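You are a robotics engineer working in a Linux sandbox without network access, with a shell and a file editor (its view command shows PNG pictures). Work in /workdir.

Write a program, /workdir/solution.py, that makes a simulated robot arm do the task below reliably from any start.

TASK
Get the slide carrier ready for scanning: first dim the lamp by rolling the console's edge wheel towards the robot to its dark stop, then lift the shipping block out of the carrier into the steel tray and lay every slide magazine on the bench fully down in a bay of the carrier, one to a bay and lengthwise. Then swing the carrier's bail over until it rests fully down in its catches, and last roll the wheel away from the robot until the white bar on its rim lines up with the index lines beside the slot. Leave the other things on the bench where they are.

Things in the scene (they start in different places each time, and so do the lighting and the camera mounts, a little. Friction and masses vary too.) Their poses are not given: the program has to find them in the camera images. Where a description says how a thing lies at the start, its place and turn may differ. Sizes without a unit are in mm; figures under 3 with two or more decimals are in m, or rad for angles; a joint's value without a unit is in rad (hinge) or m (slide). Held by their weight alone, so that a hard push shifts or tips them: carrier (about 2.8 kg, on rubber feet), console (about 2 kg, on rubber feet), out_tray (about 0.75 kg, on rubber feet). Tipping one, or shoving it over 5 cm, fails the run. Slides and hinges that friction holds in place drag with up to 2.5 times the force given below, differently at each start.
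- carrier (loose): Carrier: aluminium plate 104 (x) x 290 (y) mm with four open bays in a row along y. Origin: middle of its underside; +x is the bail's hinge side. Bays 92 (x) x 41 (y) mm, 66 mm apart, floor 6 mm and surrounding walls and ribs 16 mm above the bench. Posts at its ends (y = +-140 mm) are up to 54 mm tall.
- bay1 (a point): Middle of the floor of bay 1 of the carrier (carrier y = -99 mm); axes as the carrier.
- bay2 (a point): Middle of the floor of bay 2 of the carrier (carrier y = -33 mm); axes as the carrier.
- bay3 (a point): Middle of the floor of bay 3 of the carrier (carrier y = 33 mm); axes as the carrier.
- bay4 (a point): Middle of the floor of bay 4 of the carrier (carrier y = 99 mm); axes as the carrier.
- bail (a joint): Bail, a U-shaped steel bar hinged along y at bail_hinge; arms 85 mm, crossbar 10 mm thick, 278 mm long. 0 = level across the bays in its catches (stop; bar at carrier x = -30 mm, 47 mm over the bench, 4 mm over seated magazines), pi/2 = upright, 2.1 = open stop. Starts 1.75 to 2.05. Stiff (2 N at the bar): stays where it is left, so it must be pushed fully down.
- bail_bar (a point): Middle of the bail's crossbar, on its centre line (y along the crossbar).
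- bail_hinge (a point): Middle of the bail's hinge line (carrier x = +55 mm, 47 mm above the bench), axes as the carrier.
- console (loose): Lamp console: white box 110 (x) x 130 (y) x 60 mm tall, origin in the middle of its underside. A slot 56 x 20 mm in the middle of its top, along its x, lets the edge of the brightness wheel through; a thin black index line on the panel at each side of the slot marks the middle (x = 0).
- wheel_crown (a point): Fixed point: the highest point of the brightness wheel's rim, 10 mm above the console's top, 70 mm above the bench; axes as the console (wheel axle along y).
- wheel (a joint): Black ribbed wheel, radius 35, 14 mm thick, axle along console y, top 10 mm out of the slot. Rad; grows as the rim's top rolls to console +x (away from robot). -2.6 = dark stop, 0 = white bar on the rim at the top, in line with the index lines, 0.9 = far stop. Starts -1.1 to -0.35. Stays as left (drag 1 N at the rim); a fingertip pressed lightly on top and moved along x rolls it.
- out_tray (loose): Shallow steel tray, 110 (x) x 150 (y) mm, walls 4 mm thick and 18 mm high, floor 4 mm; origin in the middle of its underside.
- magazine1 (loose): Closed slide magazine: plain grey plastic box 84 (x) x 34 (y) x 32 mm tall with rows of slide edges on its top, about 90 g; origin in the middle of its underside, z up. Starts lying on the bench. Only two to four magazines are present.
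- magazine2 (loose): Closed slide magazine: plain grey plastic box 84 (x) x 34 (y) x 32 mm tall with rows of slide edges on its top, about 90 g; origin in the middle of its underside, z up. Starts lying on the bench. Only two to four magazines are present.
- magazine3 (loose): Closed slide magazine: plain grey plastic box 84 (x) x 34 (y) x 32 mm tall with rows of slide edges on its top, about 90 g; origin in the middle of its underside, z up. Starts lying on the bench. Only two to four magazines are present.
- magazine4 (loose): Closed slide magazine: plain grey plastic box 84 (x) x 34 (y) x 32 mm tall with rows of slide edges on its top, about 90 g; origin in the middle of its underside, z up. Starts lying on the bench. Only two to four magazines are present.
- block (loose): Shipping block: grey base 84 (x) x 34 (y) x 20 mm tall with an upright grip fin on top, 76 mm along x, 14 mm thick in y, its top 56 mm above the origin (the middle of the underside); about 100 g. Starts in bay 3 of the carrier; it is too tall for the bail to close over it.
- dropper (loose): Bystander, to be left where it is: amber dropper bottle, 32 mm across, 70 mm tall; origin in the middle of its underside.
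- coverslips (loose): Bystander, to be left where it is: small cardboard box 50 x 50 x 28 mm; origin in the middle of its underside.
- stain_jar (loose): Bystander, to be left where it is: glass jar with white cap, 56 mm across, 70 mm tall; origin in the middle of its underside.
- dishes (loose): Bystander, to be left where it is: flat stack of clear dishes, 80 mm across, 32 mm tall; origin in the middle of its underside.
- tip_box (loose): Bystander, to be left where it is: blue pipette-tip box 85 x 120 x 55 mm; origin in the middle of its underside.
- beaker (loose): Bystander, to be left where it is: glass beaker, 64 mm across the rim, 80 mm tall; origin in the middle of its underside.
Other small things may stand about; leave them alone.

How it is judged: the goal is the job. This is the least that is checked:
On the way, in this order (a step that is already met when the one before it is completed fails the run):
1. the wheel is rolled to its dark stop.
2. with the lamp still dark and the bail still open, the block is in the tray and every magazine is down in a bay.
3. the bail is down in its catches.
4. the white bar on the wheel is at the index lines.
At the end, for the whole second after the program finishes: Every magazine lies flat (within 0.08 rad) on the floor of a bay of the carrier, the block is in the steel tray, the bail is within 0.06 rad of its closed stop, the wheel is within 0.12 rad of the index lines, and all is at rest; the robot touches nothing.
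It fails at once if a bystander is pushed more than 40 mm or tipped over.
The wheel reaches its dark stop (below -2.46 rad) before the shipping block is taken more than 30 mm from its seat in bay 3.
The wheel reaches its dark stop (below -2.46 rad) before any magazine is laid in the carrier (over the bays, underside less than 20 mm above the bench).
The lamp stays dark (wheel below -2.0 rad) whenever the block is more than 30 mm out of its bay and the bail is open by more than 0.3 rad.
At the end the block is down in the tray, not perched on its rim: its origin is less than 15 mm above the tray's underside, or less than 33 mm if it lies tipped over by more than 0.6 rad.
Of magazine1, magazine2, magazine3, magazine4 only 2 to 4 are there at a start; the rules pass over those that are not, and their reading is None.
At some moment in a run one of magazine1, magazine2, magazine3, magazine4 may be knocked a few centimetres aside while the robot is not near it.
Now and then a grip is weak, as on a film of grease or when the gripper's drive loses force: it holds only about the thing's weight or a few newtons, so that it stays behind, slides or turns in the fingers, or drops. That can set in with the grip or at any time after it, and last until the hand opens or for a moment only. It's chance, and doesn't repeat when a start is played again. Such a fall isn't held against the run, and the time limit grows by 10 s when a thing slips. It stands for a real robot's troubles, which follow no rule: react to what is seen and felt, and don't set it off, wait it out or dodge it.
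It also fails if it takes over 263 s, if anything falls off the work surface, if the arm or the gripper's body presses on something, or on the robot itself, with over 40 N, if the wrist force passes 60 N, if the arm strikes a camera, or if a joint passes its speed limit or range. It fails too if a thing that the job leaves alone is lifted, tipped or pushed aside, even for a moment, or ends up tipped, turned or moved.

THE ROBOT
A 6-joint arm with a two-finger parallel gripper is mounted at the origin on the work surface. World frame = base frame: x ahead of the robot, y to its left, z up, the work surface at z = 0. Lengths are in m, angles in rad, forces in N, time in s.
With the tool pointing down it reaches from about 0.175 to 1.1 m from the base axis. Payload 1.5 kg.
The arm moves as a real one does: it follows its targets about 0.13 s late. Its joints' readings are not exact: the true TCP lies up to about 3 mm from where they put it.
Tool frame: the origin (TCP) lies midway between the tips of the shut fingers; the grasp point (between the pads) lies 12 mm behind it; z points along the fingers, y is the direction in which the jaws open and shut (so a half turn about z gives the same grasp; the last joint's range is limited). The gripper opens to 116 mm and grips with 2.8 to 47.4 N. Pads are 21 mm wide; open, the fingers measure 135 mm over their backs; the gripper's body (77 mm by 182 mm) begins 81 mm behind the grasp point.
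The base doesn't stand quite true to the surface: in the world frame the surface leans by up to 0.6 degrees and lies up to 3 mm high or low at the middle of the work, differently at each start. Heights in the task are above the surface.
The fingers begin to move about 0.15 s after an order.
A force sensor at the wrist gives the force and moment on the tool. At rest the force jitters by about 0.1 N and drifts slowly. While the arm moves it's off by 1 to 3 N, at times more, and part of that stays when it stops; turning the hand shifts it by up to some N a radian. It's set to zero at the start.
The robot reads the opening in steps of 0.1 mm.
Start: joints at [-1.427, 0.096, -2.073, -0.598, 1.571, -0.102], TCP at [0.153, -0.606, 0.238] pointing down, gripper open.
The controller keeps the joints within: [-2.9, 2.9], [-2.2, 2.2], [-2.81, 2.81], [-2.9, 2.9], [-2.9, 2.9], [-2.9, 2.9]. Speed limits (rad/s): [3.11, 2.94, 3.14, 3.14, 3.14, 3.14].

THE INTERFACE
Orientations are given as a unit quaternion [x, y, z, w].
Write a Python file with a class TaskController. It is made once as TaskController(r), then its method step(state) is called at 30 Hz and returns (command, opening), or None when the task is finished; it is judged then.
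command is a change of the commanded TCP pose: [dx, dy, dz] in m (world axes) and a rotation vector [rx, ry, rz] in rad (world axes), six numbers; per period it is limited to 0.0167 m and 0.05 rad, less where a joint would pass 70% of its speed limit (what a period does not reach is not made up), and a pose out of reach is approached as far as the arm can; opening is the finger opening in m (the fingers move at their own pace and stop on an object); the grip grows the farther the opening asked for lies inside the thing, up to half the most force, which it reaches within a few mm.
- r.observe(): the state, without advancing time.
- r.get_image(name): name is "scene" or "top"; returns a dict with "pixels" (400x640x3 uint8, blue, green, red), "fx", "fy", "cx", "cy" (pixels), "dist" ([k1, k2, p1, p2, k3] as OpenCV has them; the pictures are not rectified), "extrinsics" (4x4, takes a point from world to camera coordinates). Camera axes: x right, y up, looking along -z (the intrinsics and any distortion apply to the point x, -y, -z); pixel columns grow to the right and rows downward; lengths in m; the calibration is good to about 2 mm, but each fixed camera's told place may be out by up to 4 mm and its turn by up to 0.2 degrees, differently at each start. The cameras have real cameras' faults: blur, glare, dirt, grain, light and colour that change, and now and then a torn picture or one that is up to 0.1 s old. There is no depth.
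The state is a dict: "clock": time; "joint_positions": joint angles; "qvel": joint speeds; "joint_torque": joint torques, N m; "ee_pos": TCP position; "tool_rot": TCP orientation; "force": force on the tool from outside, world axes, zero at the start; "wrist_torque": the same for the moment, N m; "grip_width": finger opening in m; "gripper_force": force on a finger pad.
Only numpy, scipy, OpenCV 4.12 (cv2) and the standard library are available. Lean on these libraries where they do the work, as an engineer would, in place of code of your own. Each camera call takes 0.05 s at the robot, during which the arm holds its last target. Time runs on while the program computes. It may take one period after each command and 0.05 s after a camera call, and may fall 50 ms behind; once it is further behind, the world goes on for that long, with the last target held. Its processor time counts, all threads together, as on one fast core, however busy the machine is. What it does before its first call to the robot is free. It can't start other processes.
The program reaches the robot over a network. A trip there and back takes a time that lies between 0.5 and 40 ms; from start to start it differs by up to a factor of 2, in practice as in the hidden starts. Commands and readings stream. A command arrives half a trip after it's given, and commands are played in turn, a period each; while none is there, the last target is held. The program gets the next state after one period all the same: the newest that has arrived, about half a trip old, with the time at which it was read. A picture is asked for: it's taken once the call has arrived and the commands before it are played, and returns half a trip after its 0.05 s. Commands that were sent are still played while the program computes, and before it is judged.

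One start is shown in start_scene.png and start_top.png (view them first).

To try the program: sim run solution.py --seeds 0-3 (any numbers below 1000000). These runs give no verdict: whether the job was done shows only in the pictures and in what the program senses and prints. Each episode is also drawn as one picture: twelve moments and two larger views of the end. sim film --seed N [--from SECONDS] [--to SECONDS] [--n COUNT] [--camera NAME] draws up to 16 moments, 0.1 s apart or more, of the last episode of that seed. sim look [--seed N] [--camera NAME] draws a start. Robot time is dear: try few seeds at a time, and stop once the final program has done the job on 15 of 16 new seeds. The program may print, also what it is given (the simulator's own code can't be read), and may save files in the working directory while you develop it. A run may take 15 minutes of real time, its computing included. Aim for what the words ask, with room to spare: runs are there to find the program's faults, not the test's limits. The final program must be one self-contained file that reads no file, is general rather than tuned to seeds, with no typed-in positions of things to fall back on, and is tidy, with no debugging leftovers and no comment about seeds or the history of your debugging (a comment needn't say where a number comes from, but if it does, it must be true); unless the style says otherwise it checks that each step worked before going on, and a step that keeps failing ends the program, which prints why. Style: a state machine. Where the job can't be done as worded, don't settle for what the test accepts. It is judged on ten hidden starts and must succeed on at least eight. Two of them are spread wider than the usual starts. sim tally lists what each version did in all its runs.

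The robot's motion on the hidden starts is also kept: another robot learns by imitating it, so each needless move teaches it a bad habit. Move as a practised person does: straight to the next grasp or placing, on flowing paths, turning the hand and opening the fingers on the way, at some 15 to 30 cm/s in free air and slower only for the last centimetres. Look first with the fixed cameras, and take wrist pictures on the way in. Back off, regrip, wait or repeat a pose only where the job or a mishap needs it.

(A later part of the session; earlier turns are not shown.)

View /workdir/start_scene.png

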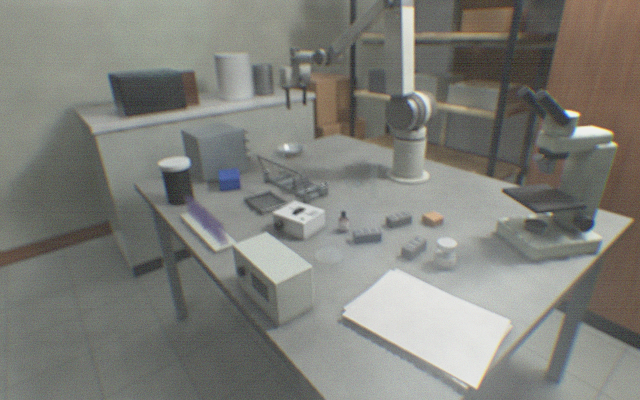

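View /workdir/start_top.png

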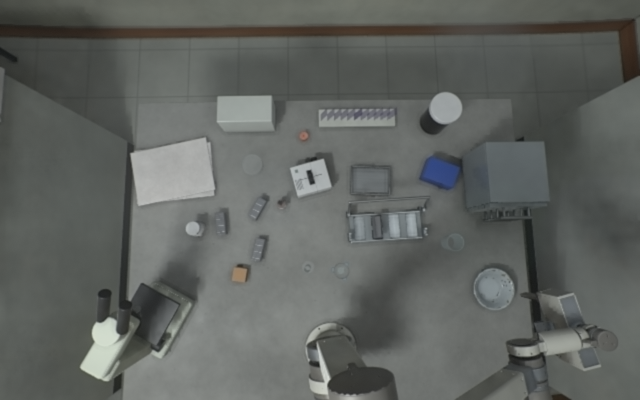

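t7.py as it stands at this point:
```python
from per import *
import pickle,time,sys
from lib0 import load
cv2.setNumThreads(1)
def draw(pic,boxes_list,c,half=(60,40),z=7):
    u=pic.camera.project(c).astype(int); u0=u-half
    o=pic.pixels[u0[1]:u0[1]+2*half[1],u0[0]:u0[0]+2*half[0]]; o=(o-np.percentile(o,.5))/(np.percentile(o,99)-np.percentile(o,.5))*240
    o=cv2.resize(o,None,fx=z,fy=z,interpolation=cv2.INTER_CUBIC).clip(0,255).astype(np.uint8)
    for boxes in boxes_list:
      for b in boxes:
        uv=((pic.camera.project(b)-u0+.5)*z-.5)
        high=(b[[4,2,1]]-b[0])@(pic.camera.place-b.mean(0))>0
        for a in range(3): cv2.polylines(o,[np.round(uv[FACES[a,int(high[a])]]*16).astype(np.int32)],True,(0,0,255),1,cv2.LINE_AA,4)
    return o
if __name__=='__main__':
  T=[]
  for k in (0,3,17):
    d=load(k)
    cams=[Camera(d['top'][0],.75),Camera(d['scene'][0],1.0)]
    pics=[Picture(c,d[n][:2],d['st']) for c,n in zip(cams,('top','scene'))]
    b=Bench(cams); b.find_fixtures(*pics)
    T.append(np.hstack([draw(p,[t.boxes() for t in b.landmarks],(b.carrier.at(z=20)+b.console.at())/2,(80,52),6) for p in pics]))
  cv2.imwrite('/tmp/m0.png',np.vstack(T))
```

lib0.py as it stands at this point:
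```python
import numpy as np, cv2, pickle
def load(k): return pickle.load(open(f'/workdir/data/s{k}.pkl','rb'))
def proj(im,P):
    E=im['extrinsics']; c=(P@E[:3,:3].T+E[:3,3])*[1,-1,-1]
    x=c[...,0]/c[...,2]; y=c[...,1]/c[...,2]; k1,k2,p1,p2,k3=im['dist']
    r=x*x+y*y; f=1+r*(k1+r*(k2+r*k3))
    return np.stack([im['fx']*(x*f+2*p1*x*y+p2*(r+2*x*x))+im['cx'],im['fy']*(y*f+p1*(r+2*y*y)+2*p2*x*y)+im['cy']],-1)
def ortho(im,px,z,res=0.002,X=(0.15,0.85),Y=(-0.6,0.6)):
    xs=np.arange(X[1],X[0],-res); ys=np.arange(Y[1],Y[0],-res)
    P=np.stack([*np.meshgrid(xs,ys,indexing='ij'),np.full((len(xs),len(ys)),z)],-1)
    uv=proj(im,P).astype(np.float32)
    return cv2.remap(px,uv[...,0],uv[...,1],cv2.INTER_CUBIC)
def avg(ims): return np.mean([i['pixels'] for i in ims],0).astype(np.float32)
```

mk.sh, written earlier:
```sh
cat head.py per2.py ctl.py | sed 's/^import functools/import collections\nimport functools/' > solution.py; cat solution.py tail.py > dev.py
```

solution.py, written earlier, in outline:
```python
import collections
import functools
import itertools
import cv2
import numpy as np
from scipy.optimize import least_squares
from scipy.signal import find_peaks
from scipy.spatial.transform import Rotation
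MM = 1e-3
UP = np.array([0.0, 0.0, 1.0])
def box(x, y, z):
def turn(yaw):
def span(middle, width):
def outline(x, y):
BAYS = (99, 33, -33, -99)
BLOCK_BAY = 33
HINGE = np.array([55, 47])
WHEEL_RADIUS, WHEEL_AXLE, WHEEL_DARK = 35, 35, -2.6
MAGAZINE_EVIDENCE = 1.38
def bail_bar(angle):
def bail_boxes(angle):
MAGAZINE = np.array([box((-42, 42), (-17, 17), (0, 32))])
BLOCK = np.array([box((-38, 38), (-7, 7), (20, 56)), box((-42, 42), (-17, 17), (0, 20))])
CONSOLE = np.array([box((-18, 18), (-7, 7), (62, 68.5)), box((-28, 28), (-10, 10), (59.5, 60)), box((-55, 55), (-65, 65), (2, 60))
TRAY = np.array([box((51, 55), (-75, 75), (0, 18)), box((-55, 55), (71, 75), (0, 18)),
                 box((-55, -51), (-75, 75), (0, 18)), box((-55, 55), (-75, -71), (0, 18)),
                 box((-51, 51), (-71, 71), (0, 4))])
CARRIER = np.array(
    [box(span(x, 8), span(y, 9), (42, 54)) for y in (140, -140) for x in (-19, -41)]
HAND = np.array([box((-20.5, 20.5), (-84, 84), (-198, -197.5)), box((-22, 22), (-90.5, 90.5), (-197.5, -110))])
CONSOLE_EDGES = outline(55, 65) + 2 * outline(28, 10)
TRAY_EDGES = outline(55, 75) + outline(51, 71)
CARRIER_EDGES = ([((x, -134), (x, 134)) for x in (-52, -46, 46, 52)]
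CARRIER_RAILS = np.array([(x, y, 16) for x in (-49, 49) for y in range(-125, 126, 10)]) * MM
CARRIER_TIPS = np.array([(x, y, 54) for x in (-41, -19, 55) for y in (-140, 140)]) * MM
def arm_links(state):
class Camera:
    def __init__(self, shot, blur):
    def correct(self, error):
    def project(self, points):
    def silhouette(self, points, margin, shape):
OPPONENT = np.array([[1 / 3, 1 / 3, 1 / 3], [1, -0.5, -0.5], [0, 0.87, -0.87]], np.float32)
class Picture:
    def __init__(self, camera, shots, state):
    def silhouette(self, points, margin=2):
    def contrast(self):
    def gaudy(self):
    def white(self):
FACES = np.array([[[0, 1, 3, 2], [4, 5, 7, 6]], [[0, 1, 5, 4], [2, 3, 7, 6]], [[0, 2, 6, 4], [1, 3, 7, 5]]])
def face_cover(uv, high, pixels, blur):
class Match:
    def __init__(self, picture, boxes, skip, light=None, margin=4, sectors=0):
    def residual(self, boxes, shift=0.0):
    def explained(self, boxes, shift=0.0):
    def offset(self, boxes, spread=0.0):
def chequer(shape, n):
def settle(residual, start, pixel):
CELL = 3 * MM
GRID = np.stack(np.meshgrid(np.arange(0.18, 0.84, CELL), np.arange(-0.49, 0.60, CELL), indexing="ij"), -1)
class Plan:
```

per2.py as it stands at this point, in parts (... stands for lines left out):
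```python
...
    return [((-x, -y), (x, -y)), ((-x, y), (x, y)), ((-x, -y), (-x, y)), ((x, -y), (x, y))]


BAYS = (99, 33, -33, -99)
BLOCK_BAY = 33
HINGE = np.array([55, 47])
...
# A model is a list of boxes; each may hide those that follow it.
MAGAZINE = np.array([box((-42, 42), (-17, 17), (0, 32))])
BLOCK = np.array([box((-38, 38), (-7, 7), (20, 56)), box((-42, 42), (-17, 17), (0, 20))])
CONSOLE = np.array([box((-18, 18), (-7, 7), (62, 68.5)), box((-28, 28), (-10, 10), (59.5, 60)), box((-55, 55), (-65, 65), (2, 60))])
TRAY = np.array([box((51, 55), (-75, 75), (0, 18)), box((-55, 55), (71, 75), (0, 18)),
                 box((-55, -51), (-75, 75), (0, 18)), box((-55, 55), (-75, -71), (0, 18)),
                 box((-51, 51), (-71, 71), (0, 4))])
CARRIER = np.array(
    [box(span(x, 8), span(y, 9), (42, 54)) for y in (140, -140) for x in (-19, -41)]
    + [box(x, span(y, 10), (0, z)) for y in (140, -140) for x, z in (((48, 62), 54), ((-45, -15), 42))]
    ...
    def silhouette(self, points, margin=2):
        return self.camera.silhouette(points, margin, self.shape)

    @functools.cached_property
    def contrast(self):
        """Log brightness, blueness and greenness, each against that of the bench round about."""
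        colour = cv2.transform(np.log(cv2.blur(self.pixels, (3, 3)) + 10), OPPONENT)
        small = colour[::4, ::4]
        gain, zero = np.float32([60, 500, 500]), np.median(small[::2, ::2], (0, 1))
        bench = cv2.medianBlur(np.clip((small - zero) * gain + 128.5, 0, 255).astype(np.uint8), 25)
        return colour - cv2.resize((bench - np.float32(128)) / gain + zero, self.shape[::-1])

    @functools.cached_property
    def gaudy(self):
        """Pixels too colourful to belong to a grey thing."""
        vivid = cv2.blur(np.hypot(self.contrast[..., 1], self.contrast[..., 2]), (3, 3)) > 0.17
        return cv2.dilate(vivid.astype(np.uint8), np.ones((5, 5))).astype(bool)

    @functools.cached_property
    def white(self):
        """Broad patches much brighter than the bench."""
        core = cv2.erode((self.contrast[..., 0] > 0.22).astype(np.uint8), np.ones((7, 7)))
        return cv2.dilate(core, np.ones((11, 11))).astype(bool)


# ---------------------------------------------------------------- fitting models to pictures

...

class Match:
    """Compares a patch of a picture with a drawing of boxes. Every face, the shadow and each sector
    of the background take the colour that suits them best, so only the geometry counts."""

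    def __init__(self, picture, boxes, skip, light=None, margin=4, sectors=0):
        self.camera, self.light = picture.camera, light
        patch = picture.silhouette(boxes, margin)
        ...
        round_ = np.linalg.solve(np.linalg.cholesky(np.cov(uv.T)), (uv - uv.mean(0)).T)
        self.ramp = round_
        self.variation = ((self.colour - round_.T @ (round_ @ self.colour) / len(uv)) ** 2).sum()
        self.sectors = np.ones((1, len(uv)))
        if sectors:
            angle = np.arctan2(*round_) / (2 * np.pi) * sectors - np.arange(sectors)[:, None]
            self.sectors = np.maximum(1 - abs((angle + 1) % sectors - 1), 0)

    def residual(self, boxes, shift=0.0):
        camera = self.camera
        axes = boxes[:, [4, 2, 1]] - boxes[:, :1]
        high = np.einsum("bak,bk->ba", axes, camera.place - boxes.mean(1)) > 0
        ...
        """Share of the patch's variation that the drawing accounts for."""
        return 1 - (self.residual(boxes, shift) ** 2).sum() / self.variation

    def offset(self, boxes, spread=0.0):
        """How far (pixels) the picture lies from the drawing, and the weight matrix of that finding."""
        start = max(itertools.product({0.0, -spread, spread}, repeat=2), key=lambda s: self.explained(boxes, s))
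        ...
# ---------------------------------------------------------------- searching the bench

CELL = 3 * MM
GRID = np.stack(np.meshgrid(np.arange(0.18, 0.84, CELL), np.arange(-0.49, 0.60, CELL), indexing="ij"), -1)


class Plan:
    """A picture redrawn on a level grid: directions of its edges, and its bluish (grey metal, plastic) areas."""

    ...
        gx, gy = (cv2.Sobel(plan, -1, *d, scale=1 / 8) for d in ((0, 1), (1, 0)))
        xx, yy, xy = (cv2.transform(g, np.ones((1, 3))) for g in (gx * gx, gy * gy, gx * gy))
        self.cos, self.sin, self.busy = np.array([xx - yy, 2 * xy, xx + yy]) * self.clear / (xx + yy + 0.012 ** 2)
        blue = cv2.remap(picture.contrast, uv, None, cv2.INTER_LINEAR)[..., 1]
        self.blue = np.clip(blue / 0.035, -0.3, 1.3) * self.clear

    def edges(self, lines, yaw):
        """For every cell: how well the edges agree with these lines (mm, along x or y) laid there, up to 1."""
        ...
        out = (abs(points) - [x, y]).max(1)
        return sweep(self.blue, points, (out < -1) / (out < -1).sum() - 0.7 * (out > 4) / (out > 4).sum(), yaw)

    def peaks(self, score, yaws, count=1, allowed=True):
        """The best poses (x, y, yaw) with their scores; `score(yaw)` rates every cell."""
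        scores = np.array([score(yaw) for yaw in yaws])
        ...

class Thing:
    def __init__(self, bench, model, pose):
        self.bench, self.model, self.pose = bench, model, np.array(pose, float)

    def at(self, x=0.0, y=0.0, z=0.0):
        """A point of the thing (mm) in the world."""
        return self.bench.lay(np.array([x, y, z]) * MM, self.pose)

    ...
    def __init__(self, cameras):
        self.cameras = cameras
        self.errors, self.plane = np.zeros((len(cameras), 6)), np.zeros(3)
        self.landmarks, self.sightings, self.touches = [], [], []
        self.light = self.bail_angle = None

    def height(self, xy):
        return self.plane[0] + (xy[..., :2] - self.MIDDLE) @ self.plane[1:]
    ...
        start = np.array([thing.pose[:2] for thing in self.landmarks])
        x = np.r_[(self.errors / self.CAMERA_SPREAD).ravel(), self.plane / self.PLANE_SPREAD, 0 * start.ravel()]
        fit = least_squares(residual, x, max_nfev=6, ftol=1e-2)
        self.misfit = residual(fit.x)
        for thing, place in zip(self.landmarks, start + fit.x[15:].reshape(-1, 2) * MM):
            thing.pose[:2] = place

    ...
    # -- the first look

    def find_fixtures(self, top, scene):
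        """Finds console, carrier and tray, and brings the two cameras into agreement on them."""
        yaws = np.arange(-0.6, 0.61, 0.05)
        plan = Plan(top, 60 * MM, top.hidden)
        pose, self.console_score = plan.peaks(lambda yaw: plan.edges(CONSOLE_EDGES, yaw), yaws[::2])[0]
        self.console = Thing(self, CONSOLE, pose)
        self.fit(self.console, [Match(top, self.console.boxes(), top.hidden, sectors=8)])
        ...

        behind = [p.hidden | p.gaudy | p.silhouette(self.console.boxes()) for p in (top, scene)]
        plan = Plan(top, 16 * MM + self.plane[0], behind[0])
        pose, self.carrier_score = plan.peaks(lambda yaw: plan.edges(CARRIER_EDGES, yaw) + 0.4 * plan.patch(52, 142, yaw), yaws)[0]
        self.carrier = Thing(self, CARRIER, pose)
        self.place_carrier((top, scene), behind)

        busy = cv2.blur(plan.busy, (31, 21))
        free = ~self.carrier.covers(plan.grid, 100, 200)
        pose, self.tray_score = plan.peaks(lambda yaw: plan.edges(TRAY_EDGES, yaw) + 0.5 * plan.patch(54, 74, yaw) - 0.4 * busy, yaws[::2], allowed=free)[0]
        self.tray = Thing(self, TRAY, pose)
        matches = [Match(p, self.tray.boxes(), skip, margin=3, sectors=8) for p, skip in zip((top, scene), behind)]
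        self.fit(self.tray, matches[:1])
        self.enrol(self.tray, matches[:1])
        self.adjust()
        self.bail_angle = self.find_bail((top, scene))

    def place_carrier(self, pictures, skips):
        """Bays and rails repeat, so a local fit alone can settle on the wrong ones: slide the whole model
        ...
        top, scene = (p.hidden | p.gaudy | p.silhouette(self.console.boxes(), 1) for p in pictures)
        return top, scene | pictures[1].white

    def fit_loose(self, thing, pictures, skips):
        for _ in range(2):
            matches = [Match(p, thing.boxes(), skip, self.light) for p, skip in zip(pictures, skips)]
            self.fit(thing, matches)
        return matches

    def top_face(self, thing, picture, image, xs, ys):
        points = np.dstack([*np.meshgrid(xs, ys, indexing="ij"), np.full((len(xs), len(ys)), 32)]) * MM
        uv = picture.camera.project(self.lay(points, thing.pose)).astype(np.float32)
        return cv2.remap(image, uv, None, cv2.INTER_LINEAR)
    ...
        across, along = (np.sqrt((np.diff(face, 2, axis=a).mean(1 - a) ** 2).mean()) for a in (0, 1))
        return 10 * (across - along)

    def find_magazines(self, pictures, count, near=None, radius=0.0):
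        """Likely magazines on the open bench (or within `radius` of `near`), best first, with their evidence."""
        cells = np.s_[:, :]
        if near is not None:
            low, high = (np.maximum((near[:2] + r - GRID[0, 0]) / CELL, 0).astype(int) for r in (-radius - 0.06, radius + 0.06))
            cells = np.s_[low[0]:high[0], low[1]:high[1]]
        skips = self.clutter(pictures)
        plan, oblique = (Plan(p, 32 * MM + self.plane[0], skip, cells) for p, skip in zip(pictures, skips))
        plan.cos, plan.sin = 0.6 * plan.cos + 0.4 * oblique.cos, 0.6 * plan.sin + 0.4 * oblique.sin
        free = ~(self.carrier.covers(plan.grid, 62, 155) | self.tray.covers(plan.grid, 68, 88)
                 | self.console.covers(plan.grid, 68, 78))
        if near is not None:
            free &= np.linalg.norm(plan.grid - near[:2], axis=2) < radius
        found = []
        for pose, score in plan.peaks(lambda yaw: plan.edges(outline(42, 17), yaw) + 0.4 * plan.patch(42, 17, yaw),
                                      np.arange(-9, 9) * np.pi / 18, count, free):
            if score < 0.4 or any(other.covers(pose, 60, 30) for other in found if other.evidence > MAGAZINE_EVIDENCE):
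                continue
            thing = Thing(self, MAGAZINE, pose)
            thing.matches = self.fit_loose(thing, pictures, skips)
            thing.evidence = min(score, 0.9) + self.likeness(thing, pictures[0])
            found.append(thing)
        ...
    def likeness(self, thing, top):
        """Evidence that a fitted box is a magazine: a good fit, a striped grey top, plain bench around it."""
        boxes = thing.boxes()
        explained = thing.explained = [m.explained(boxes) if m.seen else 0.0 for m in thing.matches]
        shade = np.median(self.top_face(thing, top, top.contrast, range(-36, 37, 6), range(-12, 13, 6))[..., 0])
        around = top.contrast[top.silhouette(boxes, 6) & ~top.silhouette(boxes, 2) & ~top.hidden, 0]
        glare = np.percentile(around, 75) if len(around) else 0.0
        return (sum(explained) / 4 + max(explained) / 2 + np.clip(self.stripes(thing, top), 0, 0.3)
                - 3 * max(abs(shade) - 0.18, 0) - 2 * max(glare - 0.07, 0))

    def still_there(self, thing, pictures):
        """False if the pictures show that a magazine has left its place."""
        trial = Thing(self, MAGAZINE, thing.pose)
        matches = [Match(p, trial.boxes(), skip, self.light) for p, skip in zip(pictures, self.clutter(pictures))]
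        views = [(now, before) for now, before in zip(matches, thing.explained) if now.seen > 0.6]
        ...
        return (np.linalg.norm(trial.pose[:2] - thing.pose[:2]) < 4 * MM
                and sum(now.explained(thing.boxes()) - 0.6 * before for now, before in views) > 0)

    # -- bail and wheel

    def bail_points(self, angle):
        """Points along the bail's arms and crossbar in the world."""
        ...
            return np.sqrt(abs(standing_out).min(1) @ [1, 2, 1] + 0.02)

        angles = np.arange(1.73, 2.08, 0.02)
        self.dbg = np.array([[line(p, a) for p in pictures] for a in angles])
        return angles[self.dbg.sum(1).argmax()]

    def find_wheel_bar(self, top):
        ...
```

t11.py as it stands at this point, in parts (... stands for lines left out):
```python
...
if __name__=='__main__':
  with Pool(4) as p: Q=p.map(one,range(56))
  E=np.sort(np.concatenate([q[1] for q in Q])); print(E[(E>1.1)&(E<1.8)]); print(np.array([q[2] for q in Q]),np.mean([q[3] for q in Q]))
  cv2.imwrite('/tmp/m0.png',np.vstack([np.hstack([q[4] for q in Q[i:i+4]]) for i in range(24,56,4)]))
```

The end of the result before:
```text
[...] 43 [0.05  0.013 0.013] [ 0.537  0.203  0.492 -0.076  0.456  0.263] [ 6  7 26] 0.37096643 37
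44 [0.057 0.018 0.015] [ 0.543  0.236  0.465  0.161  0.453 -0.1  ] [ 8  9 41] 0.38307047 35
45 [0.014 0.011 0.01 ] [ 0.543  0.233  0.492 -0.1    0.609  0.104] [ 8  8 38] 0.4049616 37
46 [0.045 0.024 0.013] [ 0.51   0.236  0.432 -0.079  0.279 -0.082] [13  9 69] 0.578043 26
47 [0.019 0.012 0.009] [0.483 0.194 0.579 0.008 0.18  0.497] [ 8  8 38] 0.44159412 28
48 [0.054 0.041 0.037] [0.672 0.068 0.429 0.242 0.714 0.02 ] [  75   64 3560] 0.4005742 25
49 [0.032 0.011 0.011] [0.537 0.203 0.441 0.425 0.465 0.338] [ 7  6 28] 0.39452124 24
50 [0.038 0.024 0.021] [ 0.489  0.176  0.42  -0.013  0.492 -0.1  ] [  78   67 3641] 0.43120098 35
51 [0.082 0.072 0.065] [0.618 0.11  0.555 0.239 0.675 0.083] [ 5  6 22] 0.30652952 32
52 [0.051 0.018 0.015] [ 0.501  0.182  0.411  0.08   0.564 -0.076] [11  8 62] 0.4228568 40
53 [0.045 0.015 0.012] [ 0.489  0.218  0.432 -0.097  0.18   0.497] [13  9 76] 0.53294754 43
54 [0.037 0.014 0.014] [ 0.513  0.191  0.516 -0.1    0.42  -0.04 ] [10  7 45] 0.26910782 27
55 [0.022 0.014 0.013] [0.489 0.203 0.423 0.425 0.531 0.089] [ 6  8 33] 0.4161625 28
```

```bash
cd /workdir && python3 - <<'E'
s=open('per2.py').read()
def rep(a,b,n=1):
    global s
    assert s.count(a)>=1,a
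    s=s.replace(a,b) if n==0 else s.replace(a,b,n)
def between(a,b,new):
    global s
    i=s.index(a); j=s.index(b,i); s=s[:i]+new+s[j:]
rep('''BAYS = (99, 33, -33, -99)''','''def rolled(model, angle):
    """A model turned about its x axis and laid on the ground, with its last box over the origin."""
    turned = model @ Rotation.from_euler("x", angle).as_matrix().T
    return turned - [0, turned[-1, :, 1].mean(), turned[..., 2].min()]


def upper_edges(boxes):
    """Points along the upper edges of upright boxes."""
    return np.linspace(boxes[:, [1, 3, 7, 5]], boxes[:, [3, 7, 5, 1]], 36).reshape(-1, 3)


BAYS = (99, 33, -33, -99)''')
rep('''CONSOLE = np.array''','''TIPPED_BLOCKS = [rolled(BLOCK, angle) for angle in (1.84, -1.84)]
CONSOLE = np.array''')
between('CARRIER = np.array(','HAND = ','''POSTS = np.array([box(span(x, 8), span(y, 9), (42, 54)) for y in (140, -140) for x in (-19, -41)]
                 + [box(x, span(y, 10), (0, z)) for y in (140, -140) for x, z in (((48, 62), 54), ((-45, -15), 42))])
PLATE = np.array([box(x, (-134, 134), (0, 16)) for x in ((46, 52), (-52, -46))]
                 + [box((-46, 46), y, (6, 16)) for y in ((119.5, 134), span(66, 25), span(0, 25), span(-66, 25), (-134, -119.5))]
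                 + [box((-46, 46), span(y, 41), (5, 6)) for y in BAYS] + [box((-52, 52), (-145, 145), (0, 6))])
CARRIER = np.vstack([POSTS, BLOCK + np.array([0, BLOCK_BAY, 6]) * MM, PLATE])
''')
between('''    @functools.cached_property
    def contrast''','''    @functools.cached_property
    def gaudy''','''    @functools.cached_property
    def relative(self):
        """Log brightness, blueness and greenness, each against that of the bench round about."""
        colour = cv2.transform(np.log(self.pixels + 10), OPPONENT)
        small = cv2.resize(colour, None, fx=0.25, fy=0.25, interpolation=cv2.INTER_AREA)
        gain, zero = np.float32([60, 500, 500]), np.median(small[::2, ::2], (0, 1))
        bench = cv2.medianBlur(np.clip((small - zero) * gain + 128.5, 0, 255).astype(np.uint8), 25)
        return colour - cv2.resize((bench - np.float32(128)) / gain + zero, self.shape[::-1])

    @functools.cached_property
    def contrast(self):
        return cv2.blur(self.relative, (3, 3))

''')
rep('''    of the background take the colour that suits them best, so only the geometry counts."""

    def __init__(self, picture, boxes, skip, light=None, margin=4, sectors=0):''','''    of the background take the colour that suits them best, so only the geometry counts. A `backdrop`
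    shows what lies behind the boxes."""

    def __init__(self, picture, boxes, skip, light=None, margin=4, sectors=0, backdrop=None):''')
rep('''            self.sectors = np.maximum(1 - abs((angle + 1) % sectors - 1), 0)
''','''            self.sectors = np.maximum(1 - abs((angle + 1) % sectors - 1), 0)
        if backdrop is not None:
            self.sectors = np.vstack([self.sectors, np.expm1(backdrop[uv[:, 1], uv[:, 0]].T)])
''')
rep('self.sectors','self.background',0)
rep('''    def offset(self, boxes''','''    def gain(self, boxes):
        """Share of what the background alone leaves unexplained that the drawing accounts for."""
        return 1 - (self.residual(boxes) ** 2).sum() / (self.residual(boxes, 1e3) ** 2).sum()

    def offset(self, boxes''')
between('class Plan:','        gx, gy =','''def cells_round(place, radius):
    low, high = (np.maximum((place[:2] + r - GRID[0, 0]) / CELL, 0).astype(int) for r in (-radius, radius))
    return np.s_[low[0]:high[0], low[1]:high[1]]


class Plan:
    """A picture redrawn on a level grid: directions of its edges, and its bluish (grey metal, plastic) areas.
    With a `backdrop`, only the edges that are new count."""

    def __init__(self, picture, height, skip, cells=np.s_[:, :], backdrop=0.0):
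        self.grid = GRID[cells]
        uv = picture.camera.project(np.dstack([self.grid, np.full(self.grid.shape[:2], height)])).astype(np.float32)
        self.clear = 1 - cv2.remap(skip.view(np.uint8), uv, None, cv2.INTER_NEAREST).astype(np.float32)
        plan = cv2.GaussianBlur(cv2.remap(picture.relative - backdrop, uv, None, cv2.INTER_LINEAR), (0, 0), 0.7)
''')
rep('''        blue = cv2.remap(picture.contrast, uv, None, cv2.INTER_LINEAR)[..., 1]
        self.blue = np.clip(blue / 0.035, -0.3, 1.3) * self.clear
''','''        self.colour = cv2.remap(picture.contrast, uv, None, cv2.INTER_LINEAR)
        self.blue = np.clip(self.colour[..., 1] / 0.035, -0.3, 1.3) * self.clear
''')
rep('''    def peaks(self''','''    def spots(self, field, radius, count, allowed):
        """The places where `field` most looks like a spot of this radius (mm), with their scores."""
        inner, outer = (cv2.GaussianBlur(field, (0, 0), share * radius * MM / CELL) for share in (0.4, 1.3))
        return self.peaks(lambda _: inner - outer, [0], count, allowed)

    def peaks(self''')
rep('''        self.bench, self.model, self.pose = bench, model, np.array(pose, float)
''','''        self.bench, self.model, self.pose = bench, model, np.array(pose, float)
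        self.rest = model[..., 2].min() / MM  # height of its underside above the bench
        self.matches = self.explained = self.evidence = None
''')
rep('''        self.landmarks, self.sightings, self.touches = [], [], []
        self.light = self.bail_angle = None
''','''        self.landmarks, self.sightings, self.touches, self.memories = [], [], [], []
        self.console = self.carrier = self.tray = self.light = self.bail_angle = self.bystanders = None
''')
rep('''        self.misfit = residual(fit.x)
''','''        residual(fit.x)
''')
rep('''        """Finds console, carrier and tray, and brings the two cameras into agreement on them."""''','''        """Finds console, carrier and tray, and brings the two cameras into agreement on them.
        Returns the names of those that did not show clearly."""''')
rep('self.console_score','console_score');rep('self.carrier_score','carrier_score');rep('self.tray_score','tray_score')
rep('''        matches = [Match(p, self.tray.boxes(), skip, margin=3, sectors=8) for p, skip in zip((top, scene), behind)]
        self.fit(self.tray, matches[:1])
        self.enrol(self.tray, matches[:1])
        self.adjust()
        self.bail_angle = self.find_bail((top, scene))
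''','''        matches = [Match(top, self.tray.boxes(), behind[0], margin=3, sectors=8)]
        self.fit(self.tray, matches)
        self.enrol(self.tray, matches)
        self.adjust()
        self.bail_angle = self.find_bail((top, scene))
        scores = {"console": console_score / 0.55, "carrier": carrier_score / 0.5, "tray": tray_score / 0.3}
        return [name for name, score in scores.items() if score < 1]
''')
between('    def fit_loose(','    def top_face','''    def fit_loose(self, thing, pictures, skips, backdrops=(None, None)):
        for _ in range(2):
            thing.matches = [Match(p, thing.boxes(), skip, self.light, backdrop=backdrop)
                             for p, skip, backdrop in zip(pictures, skips, backdrops)]
            self.fit(thing, thing.matches)
        thing.explained = [m.explained(thing.boxes()) if m.seen else 0.0 for m in thing.matches]

''')
rep('''np.full((len(xs), len(ys)), 32)]) * MM''','''np.full((len(xs), len(ys)), thing.rest + 32)]) * MM''')
between('    def find_magazines(','        plan.cos, plan.sin','''    def find_magazines(self, pictures):
        """Likely magazines on the open bench, best first, with their evidence."""
        skips = self.clutter(pictures)
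        plan, oblique = (Plan(p, 32 * MM + self.plane[0], skip) for p, skip in zip(pictures, skips))
''')
rep('''        if near is not None:
            free &= np.linalg.norm(plan.grid - near[:2], axis=2) < radius
''','')
rep('np.arange(-9, 9) * np.pi / 18, count, free)','ALL_YAWS, 9, free)')
rep('''GRID = np.stack''','''ALL_YAWS = np.arange(-9, 9) * np.pi / 18
GRID = np.stack''')
rep('thing.matches = self.fit_loose','self.fit_loose')
rep('''        explained = thing.explained = [m.explained(boxes) if m.seen else 0.0 for m in thing.matches]
''','')
rep('sum(explained) / 4 + max(explained) / 2','sum(thing.explained) / 4 + max(thing.explained) / 2')
rep('''    # -- bail and wheel
''','''    def remember(self, pictures, movers):
        """Keeps pictures as the backdrop for later searches, but for the things that are still to be moved."""
        self.memories.append([(p, np.any([p.hidden, *[p.silhouette(t.boxes(), 5) for t in movers]], 0)) for p in pictures])

    def backdrops(self):
        images = [np.zeros_like(picture.pixels) for picture, _ in self.memories[0]]
        for memory in self.memories:
            for image, (picture, unknown) in zip(images, memory):
                cv2.copyTo(picture.relative, (~unknown).view(np.uint8), image)
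        return images

    def supports(self, place):
        """Heights (mm) at which a fallen thing may have come to rest here."""
        for thing, x, y, heights in ((self.console, 55, 65, [60]), (self.tray, 55, 75, [4, 11, 18]),
                                     (self.carrier, 52, 145, [6, 11, 16])):
            if thing.covers(place, x, y):
                return heights
        return [0, 8] if self.carrier.covers(place, 90, 180) or self.tray.covers(place, 90, 110) else [0]

    def search(self, models, pictures, near, radius, others):
        """A thing that has turned up within `radius` of `near`, lying as one of `models`; or None."""
        backdrops, skips, camera = self.backdrops(), [p.hidden for p in pictures], pictures[0].camera.place
        level = 30 * MM
        plan = Plan(pictures[0], level + self.plane[0], skips[0], cells_round(near, radius + 0.06), backdrops[0])
        allowed = np.linalg.norm(plan.grid - near[:2], axis=2) < radius
        for other in others:
            allowed &= ~other.covers(plan.grid, 60, 25)
        found = []
        for model in models:
            low, high = model.min((0, 1)), model.max((0, 1))
            lines = np.add(outline(*(high - low)[:2] / 2 / MM), (high + low)[:2] / 2 / MM)
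            for pose, score in plan.peaks(lambda yaw: plan.edges(lines, yaw), ALL_YAWS, 2, allowed):
                for rest in self.supports(pose) if score > 0.25 else ():
                    place = camera[:2] + (pose[:2] - camera[:2]) * (1 - rest * MM / (camera[2] - level))
                    thing = Thing(self, model + rest * MM * UP, np.r_[place, pose[2]])
                    self.fit_loose(thing, pictures, skips, backdrops)
                    thing.evidence = sum(m.gain(thing.boxes()) for m in thing.matches if m.seen)
                    found.append(thing)
        self.dbg = found
        return max((thing for thing in found if thing.evidence > 0.6), key=lambda thing: thing.evidence, default=None)

    def find_bystanders(self, top, magazines):
        """Outlines of what stands about: amber bottles, white caps and brightly coloured boxes."""
        low, high = (Plan(top, height * MM + self.plane[0], top.hidden) for height in (30, 68))
        free = ~np.any([self.console.covers(GRID, 68, 78), self.carrier.covers(GRID, 65, 155), self.tray.covers(GRID, 65, 85),
                        *[magazine.covers(GRID, 60, 38) for magazine in magazines]], 0) & (low.clear > 0)
        coloured = free & (np.hypot(low.colour[..., 1], low.colour[..., 2]) > 0.25)
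        boxes = cv2.morphologyEx(coloured.view(np.uint8), cv2.MORPH_OPEN, np.ones((9, 9)))
        free &= cv2.dilate(boxes, np.ones((15, 15))) == 0
        amber = low.spots(np.clip(-low.colour[..., 1:].sum(2), 0, 0.2), 16, 8, free)
        white = high.spots(np.clip(high.colour[..., 0], 0, 0.4), 28, 8, free)
        self.dbg = amber, white
        ring = np.c_[np.cos(np.arange(36) * np.pi / 18), np.sin(np.arange(36) * np.pi / 18), np.zeros(36)] * MM
        points = [np.c_[GRID[boxes > cv2.erode(boxes, None)], np.full(np.sum(boxes > cv2.erode(boxes, None)), 55 * MM)]]
        points += [np.r_[pose[:2], 70 * MM] + radius * ring for spots, radius in ((amber, 17), (white, 29)) for pose, _ in spots]
        self.bystanders = self.lay(np.vstack(points), np.zeros(3))

    def obstacles(self, things):
        """Points along the upper edges of all that stands on the bench, loose `things` included."""
        solids = [self.lay(np.vstack([POSTS, PLATE]), self.carrier.pose)]
        solids += [thing.boxes() for thing in (self.console, self.tray, *things)]
        return np.vstack([upper_edges(np.vstack(solids)), self.bail_points(self.bail_angle), self.bystanders])

    # -- bail and wheel
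''')
rep('''        self.dbg = np.array([[line(p, a) for p in pictures] for a in angles])
        return angles[self.dbg.sum(1).argmax()]''','''        return max(angles, key=lambda angle: sum(line(picture, angle) for picture in pictures))''')
rep('''        """False if the pictures show that a magazine has left its place."""
        trial = Thing(self, MAGAZINE, thing.pose)''','''        """False if the pictures show that a thing has left its place."""
        trial = Thing(self, thing.model, thing.pose)''')
open('per2.py','w').write(s)
E
sh mk.sh; cat > t11.py <<'E'
from solution import *
from t7 import draw
from lib0 import load
from multiprocessing import Pool
import time,pickle
np.set_printoptions(precision=3,suppress=True,linewidth=220)
def one(k):
    d=load(k); t0=time.process_time()
    cams=[Camera(d['top'][0],.75),Camera(d['scene'][0],1.0)]
    pics=[Picture(c,d[n][:2],d['st']) for c,n in zip(cams,('top','scene'))]
    b=Bench(cams); miss=b.find_fixtures(*pics); M=b.find_magazines(pics); G=[m for m in M if m.evidence>MAGAZINE_EVIDENCE]
    for m in G: b.enrol(m,m.matches)
    b.adjust(); b.find_bystanders(pics[0],G); t1=time.process_time()
    c=np.array([.5,.06,0]); o=draw(pics[0],[t.boxes()[-1:] for t in b.landmarks],c,(145,70),2)
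    u0=cams[0].project(c).astype(int)-(145,70)
    for u in cams[0].project(b.bystanders)[::2]: cv2.circle(o,np.round((u-u0+.5)*2-.5).astype(int),1,(0,255,0),-1)
    cv2.putText(o,f'{k}',(3,15),0,.5,(0,255,255),1)
    return k,np.array([m.evidence for m in M]),miss,t1-t0,o,getattr(b,'dbg',0),[b.stripes(m,pics[0]) for m in G],[t.pose for t in b.landmarks]
if __name__=='__main__':
  with Pool(4) as p: Q=p.map(one,range(56))
  E=np.sort(np.concatenate([q[1] for q in Q])); print(E[(E>1.1)&(E<1.7)],(E>1.38).sum()); print([q[2] for q in Q if q[2]],np.mean([q[3] for q in Q]))
  print(np.sort(np.concatenate([q[6] for q in Q]))[::5])
  if Q[0][5]:
   for q in Q[:24]: print(q[0],np.array([s for p,s in q[5][0]])[:5],np.array([s for p,s in q[5][1]]))
  pickle.dump([q[7] for q in Q],open('logs/poses.pkl','wb'))
  cv2.imwrite('/tmp/m0.png',np.vstack([np.hstack([q[4] for q in Q[i:i+3]]) for i in range(0,18,3)]))
E
export OMP_NUM_THREADS=1 OPENBLAS_NUM_THREADS=1; python3 t11.py
```

View /tmp/m0.png

```text
[1.119 1.125 1.131 1.137 1.142 1.147 1.169 1.173 1.181 1.208 1.217 1.495 1.512 1.528 1.629 1.631 1.64  1.665 1.684] 170
[] 1.2202003364285718
[0.097 0.179 0.212 0.234 0.246 0.271 0.288 0.301 0.316 0.323 0.333 0.336 0.342 0.354 0.358 0.364 0.367 0.375 0.381 0.387 0.399 0.408 0.419 0.424 0.431 0.447 0.465 0.469 0.484 0.497 0.519 0.539 0.555 0.597]
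0 [0.092 0.091 0.055 0.019 0.019] [0.229 0.225 0.207 0.175 0.175 0.167 0.143 0.134]
1 [0.091 0.022 0.017 0.015 0.011] [0.231 0.191 0.185 0.174 0.164 0.154 0.117 0.115]
2 [0.09  0.054 0.02  0.018 0.017] [0.249 0.225 0.18  0.178 0.166 0.139 0.136 0.124]
3 [0.091 0.039 0.026 0.016 0.012] [0.216 0.165 0.163 0.149 0.148 0.139 0.135 0.128]
4 [0.088 0.086 0.048 0.021 0.014] [0.25  0.213 0.212 0.212 0.185 0.165 0.155 0.142]
5 [0.096 0.096 0.046 0.031 0.031] [0.242 0.229 0.208 0.196 0.178 0.176 0.102 0.087]
6 [0.106 0.087 0.086 0.034 0.02 ] [0.213 0.206 0.205 0.203 0.199 0.193 0.154 0.145]
7 [0.093 0.09  0.041 0.017 0.017] [0.248 0.217 0.19  0.189 0.18  0.176 0.171 0.157]
8 [0.087 0.087 0.049 0.022 0.019] [0.261 0.242 0.227 0.221 0.202 0.183 0.168 0.166]
9 [0.092 0.072 0.072 0.071 0.071] [0.191 0.178 0.173 0.159 0.144 0.097 0.082 0.075]
10 [0.089 0.076 0.023 0.017 0.013] [0.265 0.244 0.232 0.223 0.206 0.191 0.151 0.148]
11 [0.109 0.073 0.073 0.072 0.072] [0.159 0.126 0.112 0.108 0.104 0.1   0.09  0.086]
12 [0.091 0.081 0.017 0.014 0.013] [0.197 0.19  0.148 0.137 0.131 0.13  0.128 0.122]
13 [0.092 0.075 0.074 0.074 0.072] [0.263 0.229 0.211 0.199 0.187 0.138 0.138 0.091]
14 [0.096 0.039 0.018 0.016 0.012] [0.243 0.177 0.163 0.141 0.139 0.134 0.132 0.128]
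15 [0.092 0.091 0.047 0.028 0.028] [0.256 0.219 0.218 0.207 0.201 0.195 0.187 0.183]
16 [0.091 0.083 0.028 0.018 0.014] [0.244 0.192 0.138 0.135 0.134 0.123 0.122 0.122]
17 [0.088 0.032 0.026 0.023 0.022] [0.233 0.226 0.218 0.194 0.182 0.134 0.133 0.12 ]
18 [0.099 0.099 0.074 0.073 0.073] [0.234 0.175 0.157 0.109 0.102 0.098 0.092 0.066]
19 [0.09  0.089 0.065 0.008 0.008] [0.245 0.229 0.214 0.211 0.179 0.173 0.161 0.159]
20 [0.088 0.088 0.063 0.027 0.023] [0.224 0.223 0.208 0.175 0.168 0.157 0.115 0.115]
21 [0.099 0.094 0.056 0.034 0.024] [0.214 0.206 0.183 0.177 0.164 0.135 0.122 0.107]
22 [0.091 0.089 0.043 0.023 0.019] [0.249 0.206 0.196 0.187 0.178 0.157 0.152 0.13 ]
23 [0.093 0.091 0.09  0.062 0.059] [0.246 0.2   0.191 0.183 0.163 0.141 0.136 0.119]
```

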